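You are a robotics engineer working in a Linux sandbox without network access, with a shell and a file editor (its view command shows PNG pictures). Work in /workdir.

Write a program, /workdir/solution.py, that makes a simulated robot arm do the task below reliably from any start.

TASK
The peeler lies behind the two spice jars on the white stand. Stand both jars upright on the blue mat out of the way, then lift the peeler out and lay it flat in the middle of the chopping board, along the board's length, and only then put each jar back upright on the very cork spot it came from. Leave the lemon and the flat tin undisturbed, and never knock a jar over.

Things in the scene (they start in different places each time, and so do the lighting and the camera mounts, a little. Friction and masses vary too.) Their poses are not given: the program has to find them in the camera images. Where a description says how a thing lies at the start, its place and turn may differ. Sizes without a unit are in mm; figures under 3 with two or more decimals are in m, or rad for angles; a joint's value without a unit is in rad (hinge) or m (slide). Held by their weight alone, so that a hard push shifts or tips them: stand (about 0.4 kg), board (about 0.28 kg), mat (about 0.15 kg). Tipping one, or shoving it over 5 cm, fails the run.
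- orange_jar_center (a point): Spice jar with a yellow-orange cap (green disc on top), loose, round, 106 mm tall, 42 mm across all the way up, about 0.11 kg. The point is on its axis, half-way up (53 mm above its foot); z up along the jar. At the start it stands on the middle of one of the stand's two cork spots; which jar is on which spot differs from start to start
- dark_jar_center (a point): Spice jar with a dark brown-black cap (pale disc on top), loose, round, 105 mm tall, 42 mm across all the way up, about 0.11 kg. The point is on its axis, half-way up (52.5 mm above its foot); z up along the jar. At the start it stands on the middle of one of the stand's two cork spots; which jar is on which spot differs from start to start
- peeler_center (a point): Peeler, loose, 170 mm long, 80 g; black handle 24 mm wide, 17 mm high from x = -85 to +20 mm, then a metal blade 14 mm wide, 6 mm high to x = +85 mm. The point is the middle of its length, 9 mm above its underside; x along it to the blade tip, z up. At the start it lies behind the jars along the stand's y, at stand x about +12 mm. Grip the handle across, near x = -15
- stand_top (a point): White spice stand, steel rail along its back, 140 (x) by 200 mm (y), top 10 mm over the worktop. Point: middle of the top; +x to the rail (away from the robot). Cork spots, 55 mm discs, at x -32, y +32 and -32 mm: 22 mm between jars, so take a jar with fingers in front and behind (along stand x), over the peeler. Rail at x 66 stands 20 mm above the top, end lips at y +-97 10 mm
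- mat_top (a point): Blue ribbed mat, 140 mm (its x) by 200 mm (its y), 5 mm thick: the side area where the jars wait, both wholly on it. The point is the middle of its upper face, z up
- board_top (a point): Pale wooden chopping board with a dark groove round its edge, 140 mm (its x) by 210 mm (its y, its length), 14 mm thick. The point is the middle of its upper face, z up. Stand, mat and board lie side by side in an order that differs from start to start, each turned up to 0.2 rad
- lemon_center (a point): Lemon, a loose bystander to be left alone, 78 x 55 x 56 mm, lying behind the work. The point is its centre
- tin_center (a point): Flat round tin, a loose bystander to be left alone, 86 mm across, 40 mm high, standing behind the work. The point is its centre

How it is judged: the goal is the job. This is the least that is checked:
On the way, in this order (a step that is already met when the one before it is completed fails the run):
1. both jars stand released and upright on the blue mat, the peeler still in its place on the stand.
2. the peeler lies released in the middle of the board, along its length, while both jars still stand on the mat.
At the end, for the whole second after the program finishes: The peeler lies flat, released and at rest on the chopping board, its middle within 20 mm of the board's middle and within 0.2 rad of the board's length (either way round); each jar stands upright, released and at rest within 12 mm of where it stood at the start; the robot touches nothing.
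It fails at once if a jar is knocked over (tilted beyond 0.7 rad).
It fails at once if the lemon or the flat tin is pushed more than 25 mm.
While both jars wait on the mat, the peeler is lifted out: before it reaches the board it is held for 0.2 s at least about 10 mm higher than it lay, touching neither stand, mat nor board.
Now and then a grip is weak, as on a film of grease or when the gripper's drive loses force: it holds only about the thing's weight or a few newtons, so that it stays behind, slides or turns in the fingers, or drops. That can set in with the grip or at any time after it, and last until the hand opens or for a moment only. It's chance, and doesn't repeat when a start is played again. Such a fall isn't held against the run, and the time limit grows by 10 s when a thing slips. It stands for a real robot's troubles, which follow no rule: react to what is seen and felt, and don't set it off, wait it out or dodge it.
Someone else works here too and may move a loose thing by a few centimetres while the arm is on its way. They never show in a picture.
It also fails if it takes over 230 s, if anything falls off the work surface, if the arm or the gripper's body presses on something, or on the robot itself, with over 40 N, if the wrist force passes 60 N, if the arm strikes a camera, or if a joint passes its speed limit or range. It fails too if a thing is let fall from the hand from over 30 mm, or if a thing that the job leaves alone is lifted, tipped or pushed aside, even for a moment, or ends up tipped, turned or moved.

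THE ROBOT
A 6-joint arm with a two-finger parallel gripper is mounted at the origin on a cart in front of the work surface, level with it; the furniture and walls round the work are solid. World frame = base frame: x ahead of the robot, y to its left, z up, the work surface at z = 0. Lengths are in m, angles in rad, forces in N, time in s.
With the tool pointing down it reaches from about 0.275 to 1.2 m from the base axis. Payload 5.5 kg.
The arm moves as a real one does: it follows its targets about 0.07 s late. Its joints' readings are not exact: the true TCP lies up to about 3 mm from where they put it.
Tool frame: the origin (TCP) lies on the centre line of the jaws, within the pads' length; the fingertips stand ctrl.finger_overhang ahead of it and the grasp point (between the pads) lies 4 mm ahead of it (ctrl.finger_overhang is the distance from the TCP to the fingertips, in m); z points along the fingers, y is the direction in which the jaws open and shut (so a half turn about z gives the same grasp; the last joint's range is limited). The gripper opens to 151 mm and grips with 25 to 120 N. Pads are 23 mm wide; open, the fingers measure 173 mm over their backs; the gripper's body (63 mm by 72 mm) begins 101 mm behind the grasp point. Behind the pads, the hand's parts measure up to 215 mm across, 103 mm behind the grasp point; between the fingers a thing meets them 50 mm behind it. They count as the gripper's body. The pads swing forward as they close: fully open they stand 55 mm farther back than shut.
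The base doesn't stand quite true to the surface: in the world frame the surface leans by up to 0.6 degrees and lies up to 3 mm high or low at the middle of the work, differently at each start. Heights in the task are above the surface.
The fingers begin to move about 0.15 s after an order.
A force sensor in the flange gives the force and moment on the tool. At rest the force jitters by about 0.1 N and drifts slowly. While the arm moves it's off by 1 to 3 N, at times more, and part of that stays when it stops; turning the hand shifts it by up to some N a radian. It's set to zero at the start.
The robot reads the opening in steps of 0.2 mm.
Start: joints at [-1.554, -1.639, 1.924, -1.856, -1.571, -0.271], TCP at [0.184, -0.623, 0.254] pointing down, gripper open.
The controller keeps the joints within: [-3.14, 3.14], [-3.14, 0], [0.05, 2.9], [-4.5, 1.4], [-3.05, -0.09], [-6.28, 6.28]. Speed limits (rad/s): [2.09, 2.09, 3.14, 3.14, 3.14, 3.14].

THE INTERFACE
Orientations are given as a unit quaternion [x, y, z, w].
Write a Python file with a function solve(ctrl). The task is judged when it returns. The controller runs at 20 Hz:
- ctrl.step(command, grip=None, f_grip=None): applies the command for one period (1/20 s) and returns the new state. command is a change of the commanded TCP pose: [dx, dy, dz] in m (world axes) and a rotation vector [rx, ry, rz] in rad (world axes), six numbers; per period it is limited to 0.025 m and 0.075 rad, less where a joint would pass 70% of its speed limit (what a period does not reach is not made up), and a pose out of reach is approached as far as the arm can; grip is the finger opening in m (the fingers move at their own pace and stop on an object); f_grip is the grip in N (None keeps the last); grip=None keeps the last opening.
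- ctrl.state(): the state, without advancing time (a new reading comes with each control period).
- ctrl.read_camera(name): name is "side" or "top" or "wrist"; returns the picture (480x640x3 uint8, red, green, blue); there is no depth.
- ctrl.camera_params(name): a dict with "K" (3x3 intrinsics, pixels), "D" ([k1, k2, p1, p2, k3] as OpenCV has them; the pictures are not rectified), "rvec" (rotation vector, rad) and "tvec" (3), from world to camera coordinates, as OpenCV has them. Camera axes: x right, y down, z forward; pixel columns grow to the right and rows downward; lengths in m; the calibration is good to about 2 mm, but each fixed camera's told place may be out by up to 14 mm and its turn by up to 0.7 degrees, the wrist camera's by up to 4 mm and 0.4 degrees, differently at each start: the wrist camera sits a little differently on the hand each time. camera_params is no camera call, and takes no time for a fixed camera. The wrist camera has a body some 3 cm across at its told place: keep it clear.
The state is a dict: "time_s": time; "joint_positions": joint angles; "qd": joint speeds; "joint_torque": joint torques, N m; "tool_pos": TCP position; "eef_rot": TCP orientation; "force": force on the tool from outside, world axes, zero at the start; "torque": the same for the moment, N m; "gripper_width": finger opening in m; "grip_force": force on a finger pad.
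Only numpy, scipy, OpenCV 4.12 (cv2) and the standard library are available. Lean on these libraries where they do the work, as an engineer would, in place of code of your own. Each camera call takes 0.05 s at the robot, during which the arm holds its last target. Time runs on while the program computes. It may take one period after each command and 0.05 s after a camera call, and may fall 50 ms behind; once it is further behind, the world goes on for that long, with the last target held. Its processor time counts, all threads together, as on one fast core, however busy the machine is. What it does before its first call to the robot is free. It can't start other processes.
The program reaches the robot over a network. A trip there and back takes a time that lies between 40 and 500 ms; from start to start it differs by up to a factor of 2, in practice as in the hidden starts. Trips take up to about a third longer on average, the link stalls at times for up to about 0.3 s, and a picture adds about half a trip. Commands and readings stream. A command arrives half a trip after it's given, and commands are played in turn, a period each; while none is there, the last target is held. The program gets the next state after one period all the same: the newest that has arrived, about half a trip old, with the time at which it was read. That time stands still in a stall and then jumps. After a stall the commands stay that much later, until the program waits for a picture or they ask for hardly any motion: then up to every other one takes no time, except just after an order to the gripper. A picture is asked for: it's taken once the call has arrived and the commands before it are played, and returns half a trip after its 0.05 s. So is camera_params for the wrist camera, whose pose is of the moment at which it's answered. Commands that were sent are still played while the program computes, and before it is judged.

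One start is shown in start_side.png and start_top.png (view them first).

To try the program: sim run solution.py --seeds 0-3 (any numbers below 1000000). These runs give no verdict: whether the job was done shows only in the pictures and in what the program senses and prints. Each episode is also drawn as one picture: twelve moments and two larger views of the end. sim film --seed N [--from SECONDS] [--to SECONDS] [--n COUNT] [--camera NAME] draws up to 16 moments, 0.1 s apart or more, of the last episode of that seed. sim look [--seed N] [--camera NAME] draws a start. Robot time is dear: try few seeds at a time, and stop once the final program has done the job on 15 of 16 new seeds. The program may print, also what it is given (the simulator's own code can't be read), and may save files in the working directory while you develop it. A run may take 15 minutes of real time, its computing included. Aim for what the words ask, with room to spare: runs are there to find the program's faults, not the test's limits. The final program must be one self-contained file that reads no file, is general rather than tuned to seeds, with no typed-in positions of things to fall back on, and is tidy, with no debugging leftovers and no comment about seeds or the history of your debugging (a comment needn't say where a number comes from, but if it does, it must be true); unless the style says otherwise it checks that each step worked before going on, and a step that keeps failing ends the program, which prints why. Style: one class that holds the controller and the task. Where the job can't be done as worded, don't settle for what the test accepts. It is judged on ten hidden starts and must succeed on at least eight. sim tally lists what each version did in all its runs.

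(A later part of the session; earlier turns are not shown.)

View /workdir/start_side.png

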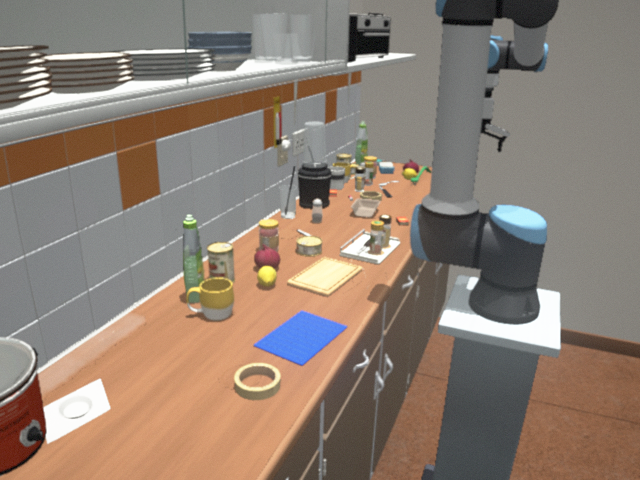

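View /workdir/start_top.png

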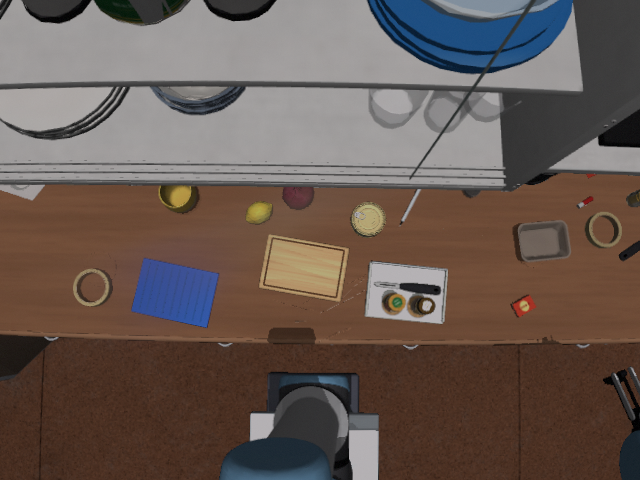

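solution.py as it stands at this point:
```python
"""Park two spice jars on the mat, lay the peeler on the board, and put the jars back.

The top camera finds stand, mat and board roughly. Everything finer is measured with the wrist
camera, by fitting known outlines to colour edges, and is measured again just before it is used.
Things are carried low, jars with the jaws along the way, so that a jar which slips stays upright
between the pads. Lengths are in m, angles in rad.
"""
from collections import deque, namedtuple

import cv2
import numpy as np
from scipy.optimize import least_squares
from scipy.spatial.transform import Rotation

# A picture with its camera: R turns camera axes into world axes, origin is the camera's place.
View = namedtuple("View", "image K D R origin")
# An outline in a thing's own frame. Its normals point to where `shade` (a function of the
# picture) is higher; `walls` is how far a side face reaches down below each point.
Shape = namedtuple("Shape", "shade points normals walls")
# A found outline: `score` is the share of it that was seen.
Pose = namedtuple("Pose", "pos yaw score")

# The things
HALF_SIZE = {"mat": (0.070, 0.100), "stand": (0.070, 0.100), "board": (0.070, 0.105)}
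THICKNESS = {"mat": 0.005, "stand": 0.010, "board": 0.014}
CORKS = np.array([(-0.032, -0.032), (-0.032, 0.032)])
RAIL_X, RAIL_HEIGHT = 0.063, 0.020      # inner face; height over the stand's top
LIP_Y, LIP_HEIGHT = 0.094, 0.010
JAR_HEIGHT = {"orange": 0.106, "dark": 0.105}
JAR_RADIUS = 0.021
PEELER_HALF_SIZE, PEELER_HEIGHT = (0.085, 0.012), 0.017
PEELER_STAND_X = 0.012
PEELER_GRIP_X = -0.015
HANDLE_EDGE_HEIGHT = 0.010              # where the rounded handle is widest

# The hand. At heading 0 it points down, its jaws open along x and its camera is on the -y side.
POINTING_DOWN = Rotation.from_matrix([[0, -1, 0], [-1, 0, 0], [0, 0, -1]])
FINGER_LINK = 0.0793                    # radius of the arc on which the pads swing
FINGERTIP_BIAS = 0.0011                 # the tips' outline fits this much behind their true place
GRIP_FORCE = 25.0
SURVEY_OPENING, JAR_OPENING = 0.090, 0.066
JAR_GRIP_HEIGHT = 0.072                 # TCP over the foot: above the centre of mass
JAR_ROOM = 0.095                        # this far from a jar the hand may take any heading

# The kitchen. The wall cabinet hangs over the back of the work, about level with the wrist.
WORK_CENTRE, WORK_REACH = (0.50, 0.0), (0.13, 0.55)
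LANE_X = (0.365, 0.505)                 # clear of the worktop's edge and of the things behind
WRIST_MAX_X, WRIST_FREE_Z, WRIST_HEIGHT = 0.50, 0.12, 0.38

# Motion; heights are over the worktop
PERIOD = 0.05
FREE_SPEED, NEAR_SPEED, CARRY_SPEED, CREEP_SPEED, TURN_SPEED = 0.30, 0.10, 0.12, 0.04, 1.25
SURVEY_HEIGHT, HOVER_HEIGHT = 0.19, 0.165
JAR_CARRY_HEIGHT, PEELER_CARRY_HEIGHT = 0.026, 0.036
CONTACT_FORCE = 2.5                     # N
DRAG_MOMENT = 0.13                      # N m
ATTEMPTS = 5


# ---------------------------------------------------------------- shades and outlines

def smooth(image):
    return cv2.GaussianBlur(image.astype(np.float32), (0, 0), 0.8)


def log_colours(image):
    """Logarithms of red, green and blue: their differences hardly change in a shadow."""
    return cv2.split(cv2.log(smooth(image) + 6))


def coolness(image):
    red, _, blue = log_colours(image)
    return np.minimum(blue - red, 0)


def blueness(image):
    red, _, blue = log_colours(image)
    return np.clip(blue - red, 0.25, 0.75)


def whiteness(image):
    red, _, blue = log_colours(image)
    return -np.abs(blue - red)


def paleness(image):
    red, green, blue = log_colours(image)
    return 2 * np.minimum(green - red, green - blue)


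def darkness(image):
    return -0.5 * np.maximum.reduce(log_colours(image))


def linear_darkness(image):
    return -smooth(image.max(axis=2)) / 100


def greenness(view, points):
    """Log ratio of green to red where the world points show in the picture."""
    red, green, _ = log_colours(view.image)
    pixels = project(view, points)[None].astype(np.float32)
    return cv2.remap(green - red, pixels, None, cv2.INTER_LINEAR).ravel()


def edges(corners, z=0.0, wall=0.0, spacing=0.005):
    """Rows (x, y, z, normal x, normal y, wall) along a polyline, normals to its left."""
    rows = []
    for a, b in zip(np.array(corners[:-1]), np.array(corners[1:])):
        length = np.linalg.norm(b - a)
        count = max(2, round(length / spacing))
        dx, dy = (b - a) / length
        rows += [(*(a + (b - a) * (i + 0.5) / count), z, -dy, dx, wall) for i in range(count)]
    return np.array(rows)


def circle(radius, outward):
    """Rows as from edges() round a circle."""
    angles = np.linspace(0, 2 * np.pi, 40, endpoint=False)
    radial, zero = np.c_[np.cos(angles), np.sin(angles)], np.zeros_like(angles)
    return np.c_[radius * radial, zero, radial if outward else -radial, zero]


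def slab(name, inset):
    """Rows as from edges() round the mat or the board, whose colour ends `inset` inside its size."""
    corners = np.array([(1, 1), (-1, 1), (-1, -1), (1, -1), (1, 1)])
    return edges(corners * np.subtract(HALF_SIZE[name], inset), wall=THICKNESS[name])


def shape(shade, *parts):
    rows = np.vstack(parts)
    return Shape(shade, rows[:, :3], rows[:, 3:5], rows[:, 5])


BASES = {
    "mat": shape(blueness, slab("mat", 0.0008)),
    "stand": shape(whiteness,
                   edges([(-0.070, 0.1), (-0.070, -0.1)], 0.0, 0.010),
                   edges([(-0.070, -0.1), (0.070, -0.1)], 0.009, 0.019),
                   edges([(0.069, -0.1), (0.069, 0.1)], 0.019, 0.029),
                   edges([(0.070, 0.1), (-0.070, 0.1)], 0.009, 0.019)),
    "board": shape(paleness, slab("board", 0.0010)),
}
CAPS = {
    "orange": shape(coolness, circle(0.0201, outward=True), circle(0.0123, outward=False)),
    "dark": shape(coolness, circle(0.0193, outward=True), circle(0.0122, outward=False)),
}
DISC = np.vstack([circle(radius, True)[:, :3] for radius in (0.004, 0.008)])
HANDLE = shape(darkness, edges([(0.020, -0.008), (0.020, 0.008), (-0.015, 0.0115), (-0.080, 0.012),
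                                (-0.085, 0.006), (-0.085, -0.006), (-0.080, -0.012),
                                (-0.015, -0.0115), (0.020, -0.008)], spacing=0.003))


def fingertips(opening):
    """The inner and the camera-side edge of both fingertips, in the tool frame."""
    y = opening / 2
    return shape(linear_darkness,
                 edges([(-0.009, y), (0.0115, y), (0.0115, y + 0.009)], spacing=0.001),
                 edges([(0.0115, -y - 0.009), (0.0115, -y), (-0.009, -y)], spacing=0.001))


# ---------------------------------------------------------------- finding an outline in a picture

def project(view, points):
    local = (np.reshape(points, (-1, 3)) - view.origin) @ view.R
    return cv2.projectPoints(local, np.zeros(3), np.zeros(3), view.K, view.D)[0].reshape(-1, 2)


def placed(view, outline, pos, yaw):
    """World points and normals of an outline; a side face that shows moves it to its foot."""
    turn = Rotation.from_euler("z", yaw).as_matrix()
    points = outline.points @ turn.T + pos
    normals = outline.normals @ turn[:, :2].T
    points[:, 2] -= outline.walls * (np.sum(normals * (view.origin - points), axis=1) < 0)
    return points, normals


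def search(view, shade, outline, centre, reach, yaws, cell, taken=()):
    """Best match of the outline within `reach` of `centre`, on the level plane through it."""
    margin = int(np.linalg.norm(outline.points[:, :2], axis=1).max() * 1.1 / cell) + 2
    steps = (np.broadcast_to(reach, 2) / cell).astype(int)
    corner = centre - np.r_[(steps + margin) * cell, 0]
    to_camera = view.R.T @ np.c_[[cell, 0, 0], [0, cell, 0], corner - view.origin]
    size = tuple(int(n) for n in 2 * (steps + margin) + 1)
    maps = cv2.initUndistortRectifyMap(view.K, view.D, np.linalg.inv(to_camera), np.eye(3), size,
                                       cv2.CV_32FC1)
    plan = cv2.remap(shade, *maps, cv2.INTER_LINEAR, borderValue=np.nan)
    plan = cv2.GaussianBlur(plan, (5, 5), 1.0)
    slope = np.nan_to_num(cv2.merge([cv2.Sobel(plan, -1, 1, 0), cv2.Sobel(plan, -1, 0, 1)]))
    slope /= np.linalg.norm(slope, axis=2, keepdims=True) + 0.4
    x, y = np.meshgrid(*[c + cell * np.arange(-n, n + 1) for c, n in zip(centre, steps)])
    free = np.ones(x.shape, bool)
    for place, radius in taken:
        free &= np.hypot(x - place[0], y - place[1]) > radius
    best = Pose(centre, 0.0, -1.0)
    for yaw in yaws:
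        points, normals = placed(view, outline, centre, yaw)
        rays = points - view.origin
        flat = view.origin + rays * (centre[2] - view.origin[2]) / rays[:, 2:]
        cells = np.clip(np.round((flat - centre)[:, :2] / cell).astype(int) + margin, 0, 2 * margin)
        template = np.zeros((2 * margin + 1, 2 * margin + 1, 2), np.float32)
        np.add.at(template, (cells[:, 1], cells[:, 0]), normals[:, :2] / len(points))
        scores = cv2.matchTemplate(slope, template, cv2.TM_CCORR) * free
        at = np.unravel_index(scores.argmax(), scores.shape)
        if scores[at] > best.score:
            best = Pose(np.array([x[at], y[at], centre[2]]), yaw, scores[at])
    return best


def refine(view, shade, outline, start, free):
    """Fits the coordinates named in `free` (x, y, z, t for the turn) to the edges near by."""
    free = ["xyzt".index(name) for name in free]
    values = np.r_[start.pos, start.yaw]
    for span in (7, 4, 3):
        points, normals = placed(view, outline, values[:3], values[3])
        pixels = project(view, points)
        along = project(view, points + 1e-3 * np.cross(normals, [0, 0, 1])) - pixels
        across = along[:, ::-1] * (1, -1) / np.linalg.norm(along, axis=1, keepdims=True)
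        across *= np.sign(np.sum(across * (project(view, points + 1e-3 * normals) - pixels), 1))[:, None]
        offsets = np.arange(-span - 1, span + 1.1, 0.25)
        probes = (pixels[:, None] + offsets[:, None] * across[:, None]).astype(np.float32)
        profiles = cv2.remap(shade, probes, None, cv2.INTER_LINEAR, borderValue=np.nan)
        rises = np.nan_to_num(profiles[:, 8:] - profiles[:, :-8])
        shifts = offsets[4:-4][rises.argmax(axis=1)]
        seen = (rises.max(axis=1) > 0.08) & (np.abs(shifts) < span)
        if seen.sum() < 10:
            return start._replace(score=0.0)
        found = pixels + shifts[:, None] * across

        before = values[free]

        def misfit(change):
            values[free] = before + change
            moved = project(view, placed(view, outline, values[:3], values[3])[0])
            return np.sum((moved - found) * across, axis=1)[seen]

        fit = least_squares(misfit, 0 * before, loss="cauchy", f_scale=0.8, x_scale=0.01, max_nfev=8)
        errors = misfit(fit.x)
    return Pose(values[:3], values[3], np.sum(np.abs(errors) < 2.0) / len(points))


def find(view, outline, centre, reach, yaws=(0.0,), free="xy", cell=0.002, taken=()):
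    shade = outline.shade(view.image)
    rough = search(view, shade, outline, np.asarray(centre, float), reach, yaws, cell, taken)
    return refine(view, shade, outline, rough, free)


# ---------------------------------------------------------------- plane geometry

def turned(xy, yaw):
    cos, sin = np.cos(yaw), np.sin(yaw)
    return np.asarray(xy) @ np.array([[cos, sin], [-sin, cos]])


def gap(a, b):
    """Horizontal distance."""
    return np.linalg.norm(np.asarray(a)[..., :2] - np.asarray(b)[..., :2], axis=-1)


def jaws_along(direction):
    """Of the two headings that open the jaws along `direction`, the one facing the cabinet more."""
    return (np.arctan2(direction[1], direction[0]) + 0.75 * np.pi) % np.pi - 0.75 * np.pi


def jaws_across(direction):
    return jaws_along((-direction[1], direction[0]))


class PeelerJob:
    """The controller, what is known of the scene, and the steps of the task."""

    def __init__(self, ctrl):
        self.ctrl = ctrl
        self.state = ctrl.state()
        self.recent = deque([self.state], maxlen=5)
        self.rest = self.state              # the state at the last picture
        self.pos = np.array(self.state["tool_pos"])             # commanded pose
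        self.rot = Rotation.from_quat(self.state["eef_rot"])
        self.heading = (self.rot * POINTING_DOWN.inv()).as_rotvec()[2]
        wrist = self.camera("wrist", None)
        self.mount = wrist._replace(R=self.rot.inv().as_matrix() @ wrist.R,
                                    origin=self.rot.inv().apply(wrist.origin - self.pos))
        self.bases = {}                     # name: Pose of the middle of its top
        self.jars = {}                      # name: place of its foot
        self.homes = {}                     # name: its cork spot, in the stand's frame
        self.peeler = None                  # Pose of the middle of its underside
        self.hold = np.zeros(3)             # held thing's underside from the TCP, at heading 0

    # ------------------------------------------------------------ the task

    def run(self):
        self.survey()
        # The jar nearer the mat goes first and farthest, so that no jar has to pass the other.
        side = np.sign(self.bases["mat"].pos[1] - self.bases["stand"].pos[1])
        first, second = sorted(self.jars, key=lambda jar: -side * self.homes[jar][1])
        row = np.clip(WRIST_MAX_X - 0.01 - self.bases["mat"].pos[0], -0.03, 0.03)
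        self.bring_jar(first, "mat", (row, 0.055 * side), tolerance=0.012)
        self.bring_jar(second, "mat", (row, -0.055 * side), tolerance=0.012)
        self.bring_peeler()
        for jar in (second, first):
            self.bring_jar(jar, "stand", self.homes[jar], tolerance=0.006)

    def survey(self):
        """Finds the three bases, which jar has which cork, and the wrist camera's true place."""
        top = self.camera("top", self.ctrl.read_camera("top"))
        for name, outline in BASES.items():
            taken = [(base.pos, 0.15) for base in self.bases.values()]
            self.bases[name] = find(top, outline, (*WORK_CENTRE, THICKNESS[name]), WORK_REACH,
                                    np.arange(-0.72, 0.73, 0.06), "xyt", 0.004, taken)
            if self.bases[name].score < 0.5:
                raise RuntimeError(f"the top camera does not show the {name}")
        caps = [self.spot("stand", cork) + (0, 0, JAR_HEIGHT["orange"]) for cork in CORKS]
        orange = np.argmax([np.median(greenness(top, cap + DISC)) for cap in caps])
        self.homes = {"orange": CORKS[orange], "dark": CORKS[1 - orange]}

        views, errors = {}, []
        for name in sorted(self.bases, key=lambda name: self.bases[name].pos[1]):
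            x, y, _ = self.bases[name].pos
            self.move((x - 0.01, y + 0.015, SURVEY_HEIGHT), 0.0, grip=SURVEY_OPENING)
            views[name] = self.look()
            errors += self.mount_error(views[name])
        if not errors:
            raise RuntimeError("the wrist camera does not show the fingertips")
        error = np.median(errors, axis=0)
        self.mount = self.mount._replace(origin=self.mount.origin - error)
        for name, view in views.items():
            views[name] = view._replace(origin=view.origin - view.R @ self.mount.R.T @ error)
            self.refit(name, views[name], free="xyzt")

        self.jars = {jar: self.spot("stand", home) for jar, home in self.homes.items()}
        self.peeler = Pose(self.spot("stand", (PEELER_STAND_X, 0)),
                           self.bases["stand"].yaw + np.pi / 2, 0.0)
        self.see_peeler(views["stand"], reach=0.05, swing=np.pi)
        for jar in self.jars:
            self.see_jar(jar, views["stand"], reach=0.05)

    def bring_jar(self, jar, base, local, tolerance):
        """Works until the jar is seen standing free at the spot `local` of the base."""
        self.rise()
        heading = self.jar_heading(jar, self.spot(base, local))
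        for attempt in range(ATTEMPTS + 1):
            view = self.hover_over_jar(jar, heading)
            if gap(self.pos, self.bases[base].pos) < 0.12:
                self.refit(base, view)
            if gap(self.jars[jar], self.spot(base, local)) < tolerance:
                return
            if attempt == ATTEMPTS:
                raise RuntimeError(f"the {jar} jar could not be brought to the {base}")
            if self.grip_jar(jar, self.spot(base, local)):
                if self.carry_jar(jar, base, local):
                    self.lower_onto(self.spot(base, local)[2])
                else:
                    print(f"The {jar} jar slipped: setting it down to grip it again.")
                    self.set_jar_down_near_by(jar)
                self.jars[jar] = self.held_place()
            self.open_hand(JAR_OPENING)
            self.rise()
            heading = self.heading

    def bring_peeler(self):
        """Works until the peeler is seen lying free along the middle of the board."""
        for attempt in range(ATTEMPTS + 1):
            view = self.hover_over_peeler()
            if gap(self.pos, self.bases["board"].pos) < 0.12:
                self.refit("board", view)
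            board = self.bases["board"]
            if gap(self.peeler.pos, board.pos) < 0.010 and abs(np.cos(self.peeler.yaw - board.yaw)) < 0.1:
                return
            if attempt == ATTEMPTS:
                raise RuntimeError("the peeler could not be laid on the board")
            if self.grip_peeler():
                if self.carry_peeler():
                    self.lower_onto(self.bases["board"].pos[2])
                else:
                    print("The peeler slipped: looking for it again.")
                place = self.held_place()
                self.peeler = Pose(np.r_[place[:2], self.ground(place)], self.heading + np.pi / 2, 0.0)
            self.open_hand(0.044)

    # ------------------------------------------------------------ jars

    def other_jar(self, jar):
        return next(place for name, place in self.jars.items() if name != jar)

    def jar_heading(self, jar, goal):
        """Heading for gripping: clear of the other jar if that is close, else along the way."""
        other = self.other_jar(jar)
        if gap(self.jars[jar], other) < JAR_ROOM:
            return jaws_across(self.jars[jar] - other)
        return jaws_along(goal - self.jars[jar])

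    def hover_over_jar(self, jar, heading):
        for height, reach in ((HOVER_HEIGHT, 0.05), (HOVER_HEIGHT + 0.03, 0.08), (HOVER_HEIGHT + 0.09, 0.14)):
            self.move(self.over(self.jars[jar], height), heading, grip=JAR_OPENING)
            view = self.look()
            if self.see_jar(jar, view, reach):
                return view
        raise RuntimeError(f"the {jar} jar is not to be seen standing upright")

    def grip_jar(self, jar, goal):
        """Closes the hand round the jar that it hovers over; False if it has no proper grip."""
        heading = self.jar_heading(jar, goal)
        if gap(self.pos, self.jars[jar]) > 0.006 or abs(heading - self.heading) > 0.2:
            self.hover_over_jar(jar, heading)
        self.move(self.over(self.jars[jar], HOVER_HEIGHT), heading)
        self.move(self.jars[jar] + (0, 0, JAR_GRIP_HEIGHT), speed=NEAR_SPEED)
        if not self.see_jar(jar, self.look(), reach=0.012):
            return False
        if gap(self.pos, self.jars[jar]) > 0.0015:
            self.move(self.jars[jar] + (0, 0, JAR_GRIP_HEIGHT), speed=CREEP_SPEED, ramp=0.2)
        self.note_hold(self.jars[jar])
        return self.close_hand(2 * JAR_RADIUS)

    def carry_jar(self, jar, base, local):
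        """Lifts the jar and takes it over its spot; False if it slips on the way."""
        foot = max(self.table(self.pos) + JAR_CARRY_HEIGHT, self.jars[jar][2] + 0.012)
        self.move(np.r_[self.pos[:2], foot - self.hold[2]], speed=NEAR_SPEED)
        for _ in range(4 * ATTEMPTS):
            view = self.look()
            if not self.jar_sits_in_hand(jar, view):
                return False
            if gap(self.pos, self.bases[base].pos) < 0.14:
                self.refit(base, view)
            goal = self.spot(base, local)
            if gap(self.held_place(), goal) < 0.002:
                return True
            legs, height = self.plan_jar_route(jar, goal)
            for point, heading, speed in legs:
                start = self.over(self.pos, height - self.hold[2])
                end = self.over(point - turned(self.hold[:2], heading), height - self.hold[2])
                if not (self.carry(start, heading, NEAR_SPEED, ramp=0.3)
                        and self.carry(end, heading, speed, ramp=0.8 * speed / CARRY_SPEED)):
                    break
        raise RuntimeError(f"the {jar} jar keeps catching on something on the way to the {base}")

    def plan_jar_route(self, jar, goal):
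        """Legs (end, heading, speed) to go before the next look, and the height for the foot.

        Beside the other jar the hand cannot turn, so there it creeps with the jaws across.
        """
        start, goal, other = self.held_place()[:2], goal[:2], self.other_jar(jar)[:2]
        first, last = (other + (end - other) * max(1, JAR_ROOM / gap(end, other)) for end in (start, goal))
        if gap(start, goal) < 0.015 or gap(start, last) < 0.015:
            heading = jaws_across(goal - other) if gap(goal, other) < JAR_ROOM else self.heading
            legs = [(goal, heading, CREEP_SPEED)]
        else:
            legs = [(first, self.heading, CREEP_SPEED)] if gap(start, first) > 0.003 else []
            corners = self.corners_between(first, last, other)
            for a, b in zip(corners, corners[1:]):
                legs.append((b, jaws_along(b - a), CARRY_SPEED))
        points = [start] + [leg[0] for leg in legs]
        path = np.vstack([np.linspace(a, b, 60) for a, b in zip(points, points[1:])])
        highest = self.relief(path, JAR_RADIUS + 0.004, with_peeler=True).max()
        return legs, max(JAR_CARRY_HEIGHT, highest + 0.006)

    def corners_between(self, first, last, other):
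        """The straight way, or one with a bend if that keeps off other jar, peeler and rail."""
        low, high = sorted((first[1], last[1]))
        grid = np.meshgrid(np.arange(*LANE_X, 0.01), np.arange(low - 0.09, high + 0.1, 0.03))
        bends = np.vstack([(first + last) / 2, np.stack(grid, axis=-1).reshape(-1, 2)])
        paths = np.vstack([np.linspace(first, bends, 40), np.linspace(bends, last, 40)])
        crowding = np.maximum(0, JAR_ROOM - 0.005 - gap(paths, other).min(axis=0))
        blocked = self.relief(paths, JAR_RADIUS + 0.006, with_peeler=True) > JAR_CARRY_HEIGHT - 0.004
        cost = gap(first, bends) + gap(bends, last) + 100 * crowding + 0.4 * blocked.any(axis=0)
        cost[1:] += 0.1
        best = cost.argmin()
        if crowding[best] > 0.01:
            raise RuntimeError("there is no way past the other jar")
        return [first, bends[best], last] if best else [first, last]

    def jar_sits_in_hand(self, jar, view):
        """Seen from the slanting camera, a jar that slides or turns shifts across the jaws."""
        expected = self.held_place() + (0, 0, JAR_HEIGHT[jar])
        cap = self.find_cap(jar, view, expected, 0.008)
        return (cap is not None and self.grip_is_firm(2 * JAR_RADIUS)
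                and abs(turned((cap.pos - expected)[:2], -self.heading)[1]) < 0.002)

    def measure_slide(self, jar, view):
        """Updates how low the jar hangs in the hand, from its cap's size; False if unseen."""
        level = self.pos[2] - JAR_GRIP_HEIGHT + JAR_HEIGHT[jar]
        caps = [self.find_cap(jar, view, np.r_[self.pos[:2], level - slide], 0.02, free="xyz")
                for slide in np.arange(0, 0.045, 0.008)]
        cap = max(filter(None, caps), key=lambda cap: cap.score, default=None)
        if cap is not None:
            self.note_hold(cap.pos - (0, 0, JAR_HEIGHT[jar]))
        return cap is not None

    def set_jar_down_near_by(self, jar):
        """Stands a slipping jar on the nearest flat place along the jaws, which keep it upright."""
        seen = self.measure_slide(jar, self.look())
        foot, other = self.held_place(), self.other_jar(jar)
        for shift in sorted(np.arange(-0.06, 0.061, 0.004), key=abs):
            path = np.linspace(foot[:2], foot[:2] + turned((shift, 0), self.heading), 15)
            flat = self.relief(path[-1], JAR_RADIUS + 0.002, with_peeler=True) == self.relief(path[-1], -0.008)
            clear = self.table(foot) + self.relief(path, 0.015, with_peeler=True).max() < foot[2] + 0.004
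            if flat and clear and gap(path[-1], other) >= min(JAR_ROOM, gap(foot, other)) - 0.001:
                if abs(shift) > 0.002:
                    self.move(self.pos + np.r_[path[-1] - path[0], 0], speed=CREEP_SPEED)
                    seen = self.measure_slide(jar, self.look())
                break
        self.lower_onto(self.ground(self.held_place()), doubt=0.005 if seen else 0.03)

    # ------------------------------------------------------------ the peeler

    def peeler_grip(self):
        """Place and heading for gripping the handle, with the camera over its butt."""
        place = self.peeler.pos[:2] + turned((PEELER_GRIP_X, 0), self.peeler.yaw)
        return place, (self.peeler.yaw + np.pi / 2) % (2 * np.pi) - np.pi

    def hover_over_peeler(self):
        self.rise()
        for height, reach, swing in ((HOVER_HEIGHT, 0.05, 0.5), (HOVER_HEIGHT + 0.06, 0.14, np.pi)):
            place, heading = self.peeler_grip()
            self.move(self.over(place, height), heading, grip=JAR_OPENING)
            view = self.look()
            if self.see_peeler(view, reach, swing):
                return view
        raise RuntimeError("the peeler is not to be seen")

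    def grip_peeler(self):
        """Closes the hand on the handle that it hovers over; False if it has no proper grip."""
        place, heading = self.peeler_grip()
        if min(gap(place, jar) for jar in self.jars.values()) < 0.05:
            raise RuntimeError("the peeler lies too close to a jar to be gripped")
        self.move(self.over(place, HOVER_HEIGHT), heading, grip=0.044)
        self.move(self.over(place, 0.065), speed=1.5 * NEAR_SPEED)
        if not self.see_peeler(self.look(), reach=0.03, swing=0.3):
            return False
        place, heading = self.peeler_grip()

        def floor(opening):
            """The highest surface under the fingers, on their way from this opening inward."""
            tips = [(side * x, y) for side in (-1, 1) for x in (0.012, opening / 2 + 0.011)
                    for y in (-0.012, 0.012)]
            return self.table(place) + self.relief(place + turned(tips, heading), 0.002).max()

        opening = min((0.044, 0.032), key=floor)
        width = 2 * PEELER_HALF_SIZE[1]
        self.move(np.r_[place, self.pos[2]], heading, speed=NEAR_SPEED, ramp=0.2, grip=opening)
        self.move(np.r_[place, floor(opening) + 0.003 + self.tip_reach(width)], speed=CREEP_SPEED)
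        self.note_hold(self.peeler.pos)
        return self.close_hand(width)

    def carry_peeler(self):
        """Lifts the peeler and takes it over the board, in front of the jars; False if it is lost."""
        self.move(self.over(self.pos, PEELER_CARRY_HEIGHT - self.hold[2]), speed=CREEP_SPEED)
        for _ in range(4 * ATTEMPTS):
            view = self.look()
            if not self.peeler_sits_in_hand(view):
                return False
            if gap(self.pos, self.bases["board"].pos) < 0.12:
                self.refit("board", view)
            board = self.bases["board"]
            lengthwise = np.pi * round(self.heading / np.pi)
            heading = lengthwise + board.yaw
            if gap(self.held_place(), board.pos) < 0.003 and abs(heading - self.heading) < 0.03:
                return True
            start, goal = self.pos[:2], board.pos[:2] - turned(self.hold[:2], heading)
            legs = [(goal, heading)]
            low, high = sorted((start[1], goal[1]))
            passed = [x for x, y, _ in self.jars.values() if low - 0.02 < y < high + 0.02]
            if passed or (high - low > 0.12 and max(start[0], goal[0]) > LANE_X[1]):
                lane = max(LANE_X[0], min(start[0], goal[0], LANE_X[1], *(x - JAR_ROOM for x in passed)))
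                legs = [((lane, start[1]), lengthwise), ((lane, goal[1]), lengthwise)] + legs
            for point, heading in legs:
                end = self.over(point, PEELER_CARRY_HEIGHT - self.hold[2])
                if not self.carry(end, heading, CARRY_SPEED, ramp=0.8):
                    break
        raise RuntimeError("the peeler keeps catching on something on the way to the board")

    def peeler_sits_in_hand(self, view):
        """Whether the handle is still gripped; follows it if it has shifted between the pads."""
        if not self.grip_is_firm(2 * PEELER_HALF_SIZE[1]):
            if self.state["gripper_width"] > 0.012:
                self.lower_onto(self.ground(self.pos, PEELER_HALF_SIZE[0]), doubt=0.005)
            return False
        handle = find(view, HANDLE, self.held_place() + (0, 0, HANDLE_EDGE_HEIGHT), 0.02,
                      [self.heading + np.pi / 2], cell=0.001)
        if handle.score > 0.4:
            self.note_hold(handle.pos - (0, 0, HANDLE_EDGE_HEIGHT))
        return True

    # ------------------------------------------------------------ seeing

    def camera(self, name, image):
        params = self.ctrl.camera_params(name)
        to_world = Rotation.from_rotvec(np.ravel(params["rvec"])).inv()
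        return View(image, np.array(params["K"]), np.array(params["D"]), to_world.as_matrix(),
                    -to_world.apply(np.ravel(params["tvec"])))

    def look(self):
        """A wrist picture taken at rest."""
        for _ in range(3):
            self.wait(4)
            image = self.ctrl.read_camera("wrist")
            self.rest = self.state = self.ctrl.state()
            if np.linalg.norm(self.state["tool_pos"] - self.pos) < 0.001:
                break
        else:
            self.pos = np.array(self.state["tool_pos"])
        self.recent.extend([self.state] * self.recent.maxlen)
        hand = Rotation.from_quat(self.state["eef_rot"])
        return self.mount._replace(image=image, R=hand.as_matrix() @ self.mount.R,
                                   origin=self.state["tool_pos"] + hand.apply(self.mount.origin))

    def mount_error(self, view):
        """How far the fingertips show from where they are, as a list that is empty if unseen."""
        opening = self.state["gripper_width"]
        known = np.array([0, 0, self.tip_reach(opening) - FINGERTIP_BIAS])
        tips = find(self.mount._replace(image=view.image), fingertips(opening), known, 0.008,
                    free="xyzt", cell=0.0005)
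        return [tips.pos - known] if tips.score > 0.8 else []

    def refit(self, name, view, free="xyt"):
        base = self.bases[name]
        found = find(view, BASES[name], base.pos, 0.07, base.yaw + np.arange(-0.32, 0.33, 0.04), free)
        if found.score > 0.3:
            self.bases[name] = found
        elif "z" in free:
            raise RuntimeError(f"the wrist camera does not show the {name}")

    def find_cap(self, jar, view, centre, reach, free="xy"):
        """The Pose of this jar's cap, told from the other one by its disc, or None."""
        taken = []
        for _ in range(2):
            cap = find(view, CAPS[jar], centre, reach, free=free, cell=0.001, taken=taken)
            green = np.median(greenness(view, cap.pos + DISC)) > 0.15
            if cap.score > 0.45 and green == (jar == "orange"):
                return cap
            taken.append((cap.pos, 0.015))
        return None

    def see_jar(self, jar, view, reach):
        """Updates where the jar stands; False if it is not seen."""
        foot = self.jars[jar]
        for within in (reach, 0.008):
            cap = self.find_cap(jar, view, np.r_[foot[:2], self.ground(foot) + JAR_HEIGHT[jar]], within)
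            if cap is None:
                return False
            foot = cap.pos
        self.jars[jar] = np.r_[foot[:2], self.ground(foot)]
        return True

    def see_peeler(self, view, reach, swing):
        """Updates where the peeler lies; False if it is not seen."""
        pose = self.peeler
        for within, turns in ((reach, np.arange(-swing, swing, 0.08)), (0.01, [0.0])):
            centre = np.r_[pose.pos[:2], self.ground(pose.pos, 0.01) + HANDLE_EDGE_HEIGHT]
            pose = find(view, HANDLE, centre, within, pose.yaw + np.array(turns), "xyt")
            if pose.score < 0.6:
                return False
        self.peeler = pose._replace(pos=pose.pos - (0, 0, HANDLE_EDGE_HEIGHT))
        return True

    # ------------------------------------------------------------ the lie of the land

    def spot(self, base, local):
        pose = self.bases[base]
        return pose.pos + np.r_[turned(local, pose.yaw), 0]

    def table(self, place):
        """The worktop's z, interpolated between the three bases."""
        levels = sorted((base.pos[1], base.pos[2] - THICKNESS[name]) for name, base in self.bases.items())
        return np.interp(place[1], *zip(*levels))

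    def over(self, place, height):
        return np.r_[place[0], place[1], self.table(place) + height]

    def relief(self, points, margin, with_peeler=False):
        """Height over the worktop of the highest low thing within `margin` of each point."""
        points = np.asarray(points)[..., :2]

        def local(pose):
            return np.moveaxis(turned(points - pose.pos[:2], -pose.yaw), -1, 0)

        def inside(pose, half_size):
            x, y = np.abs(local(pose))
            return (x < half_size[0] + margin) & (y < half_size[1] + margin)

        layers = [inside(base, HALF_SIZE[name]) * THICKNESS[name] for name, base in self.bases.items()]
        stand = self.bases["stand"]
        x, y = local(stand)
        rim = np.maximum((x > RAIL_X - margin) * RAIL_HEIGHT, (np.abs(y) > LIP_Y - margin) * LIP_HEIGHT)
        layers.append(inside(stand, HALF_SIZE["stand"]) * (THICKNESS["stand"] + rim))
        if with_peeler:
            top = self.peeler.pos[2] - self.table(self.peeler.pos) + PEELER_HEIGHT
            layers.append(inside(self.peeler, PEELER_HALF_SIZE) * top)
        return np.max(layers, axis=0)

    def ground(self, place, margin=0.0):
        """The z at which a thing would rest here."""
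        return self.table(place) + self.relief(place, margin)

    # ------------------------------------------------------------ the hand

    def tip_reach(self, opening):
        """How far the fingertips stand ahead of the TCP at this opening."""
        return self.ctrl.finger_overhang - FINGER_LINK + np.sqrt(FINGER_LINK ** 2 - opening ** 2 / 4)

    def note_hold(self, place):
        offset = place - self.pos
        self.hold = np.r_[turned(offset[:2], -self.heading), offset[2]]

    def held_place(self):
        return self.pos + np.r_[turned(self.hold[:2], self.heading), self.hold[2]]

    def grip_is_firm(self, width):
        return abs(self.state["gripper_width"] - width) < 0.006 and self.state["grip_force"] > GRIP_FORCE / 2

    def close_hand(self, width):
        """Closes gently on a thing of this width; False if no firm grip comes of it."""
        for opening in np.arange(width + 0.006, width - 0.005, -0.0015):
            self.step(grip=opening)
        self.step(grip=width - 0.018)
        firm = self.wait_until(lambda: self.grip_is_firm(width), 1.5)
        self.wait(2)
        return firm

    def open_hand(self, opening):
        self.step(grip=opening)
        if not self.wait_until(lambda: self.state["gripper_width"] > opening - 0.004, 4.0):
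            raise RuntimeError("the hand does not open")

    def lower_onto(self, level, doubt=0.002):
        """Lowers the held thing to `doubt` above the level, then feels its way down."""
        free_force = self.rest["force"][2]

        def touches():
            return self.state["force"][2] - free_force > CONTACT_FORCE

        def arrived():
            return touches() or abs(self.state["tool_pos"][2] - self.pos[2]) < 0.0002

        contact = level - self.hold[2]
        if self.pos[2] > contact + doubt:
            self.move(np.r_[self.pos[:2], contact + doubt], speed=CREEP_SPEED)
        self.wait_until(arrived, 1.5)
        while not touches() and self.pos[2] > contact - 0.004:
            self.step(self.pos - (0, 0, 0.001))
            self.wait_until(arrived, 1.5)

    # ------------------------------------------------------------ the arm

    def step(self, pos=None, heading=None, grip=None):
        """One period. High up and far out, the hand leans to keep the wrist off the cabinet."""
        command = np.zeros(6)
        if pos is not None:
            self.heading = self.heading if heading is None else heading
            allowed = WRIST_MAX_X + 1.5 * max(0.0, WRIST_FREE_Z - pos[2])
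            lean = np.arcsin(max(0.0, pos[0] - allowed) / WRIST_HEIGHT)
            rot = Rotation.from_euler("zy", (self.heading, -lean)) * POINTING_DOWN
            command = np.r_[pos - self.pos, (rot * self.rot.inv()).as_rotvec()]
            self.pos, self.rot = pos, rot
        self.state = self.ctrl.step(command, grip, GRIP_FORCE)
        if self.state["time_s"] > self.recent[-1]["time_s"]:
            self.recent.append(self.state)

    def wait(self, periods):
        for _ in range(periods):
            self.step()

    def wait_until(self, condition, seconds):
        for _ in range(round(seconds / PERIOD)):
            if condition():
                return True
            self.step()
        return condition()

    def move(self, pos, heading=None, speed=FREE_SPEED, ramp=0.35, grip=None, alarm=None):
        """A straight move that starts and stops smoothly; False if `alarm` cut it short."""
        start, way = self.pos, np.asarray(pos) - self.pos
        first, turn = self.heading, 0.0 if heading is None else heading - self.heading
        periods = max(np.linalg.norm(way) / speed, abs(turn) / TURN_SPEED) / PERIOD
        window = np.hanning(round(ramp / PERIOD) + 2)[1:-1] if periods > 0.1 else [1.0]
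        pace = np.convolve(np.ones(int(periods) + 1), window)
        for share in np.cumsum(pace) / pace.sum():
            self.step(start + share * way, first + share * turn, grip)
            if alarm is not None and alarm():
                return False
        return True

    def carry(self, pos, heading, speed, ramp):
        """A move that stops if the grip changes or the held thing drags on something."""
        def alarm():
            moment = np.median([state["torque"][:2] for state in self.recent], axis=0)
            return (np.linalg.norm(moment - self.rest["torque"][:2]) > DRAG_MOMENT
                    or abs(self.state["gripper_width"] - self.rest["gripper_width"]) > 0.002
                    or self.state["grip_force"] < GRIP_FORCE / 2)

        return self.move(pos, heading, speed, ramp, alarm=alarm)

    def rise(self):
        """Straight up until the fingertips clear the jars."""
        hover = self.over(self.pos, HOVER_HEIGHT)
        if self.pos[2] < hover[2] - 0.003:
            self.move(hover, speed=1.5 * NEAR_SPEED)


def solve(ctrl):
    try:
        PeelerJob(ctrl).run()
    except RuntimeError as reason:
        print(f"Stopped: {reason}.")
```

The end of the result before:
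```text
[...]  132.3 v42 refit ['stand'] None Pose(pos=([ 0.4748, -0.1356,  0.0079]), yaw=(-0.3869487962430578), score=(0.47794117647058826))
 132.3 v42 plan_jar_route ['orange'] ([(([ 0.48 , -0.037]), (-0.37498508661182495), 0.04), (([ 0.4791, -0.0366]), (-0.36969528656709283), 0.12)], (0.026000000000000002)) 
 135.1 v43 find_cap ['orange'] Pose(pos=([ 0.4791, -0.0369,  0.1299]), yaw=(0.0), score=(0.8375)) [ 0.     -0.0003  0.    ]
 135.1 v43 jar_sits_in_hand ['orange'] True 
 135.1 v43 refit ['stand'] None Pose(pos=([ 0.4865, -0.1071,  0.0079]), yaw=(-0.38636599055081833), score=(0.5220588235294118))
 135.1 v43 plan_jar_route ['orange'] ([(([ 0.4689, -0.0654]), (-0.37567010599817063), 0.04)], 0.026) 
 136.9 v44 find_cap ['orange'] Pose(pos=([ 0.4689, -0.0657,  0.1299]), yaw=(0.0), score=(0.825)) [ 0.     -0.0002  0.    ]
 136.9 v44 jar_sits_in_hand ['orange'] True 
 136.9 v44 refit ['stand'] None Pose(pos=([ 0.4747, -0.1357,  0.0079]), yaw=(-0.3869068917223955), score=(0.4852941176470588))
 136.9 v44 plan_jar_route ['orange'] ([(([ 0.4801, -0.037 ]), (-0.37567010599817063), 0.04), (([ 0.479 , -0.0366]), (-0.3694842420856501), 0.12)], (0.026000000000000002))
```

```bash
cd /workdir; python3 - <<'E'
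s=open('solution.py').read()
s=s.replace('''# A found outline: `score` is the share of it that was seen.
Pose = namedtuple("Pose", "pos yaw score")''','''# A found outline: `score` is the share of it that was seen, `support` the number of edge points
# that pin it down in its least certain direction.
Pose = namedtuple("Pose", "pos yaw score support", defaults=(0.0, 0.0))''')
s=s.replace('''    return Pose(values[:3], values[3], np.sum(np.abs(errors) < 2.0) / len(points))''','''    fitting = normals[seen][np.abs(errors) < 2.0, :2]
    return Pose(values[:3], values[3], len(fitting) / len(points), np.linalg.eigvalsh(fitting.T @ fitting)[0])''')
s=s.replace("if found.score > 0.3:","if found.score > 0.4 and found.support > 12:")
s=s.replace("self.heading + np.pi / 2, 0.0)","self.heading + np.pi / 2)").replace('yaw + np.pi / 2, 0.0)','yaw + np.pi / 2)')
open('solution.py','w').write(s)
E
cat > t4.py <<'E'
import pickle,sys,numpy as np,cv2
from solution import *
import solution as S
np.set_printoptions(precision=4,suppress=True)
V,L=pickle.load(open('d/r_68040.pkl','rb'))
for i in (21,22,26,27,28,29,30):
    v=View(**V[i][1]);print(i,find(v,BASES['stand'],[.4865,-.107,.0079],.07,-.386+np.arange(-.32,.33,.04),'xyt'))
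for i,n in((6,'mat'),(11,'mat'),(16,'board')):
    v=View(**V[i][1]);print(i,find(v,BASES[n],dict(mat=[.547,.386,.0032],board=[.549,-.363,.0108])[n],.07,np.arange(-.32,.33,.04),'xyt'))
# moments during carries
seg=[];cur=[]
for t,p,h,s in L:
    if t=='carry':cur.append(s)
    elif cur: seg.append(cur);cur=[]
for c in seg[:9]:
    T=np.array([s['torque'][:2] for s in c]);M=np.array([np.median(T[max(0,i-4):i+1],0) for i in range(len(T))]);print(len(c),np.linalg.norm(M-T[0],axis=1).max().round(3),end=' | ')
ims=[V[i][1]['image'][...,::-1] for i in (4,6,9,11,13,14,15,16,21,22,26,27)]
cv2.imwrite('m.png',cv2.resize(np.vstack([np.hstack(ims[i:i+4]) for i in (0,4,8)]),None,fx=.7,fy=.7,interpolation=cv2.INTER_AREA))
E
python3 t4.py
```

View /workdir/m.png

```text
21 Pose(pos=array([ 0.4871, -0.1073,  0.0079]), yaw=np.float64(-0.38523610000809005), score=0.6985294117647058, support=np.float64(40.0))
22 Pose(pos=array([ 0.4868, -0.1074,  0.0079]), yaw=np.float64(-0.38531458469165997), score=0.7941176470588235, support=np.float64(43.0))
26 Pose(pos=array([ 0.4869, -0.108 ,  0.0079]), yaw=np.float64(-0.3848763929057428), score=0.7573529411764706, support=np.float64(36.999999999999986))
27 Pose(pos=array([ 0.4904, -0.0975,  0.0079]), yaw=np.float64(-0.38602862646726815), score=0.49264705882352944, support=np.float64(3.000000000000025))
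28 Pose(pos=array([ 0.4767, -0.131 ,  0.0079]), yaw=np.float64(-0.38556297115527277), score=0.5, support=np.float64(5.999999999999993))
29 Pose(pos=array([ 0.4863, -0.1076,  0.0079]), yaw=np.float64(-0.3849064163326206), score=0.5147058823529411, support=np.float64(7.000000000000027))
30 Pose(pos=array([ 0.4741, -0.1375,  0.0079]), yaw=np.float64(-0.3855589673717859), score=0.49264705882352944, support=np.float64(4.999999999999982))
6 Pose(pos=array([0.5471, 0.3865, 0.0032]), yaw=np.float64(0.01727354856899432), score=0.7058823529411765, support=np.float64(43.00000000000004))
11 Pose(pos=array([0.5469, 0.3863, 0.0032]), yaw=np.float64(0.019074273687657954), score=0.5808823529411765, support=np.float64(25.000000000000018))
16 Pose(pos=array([ 0.5492, -0.3631,  0.0108]), yaw=np.float64(-0.03348475759256025), score=0.6285714285714286, support=np.float64(37.99999999999993))
142 0.106 | 93 0.079 | 104 0.097 | 93 0.105 | 102 0.093 | 46 0.073 | 16 0.016 | 33 0.074 | 21 0.072 |
```

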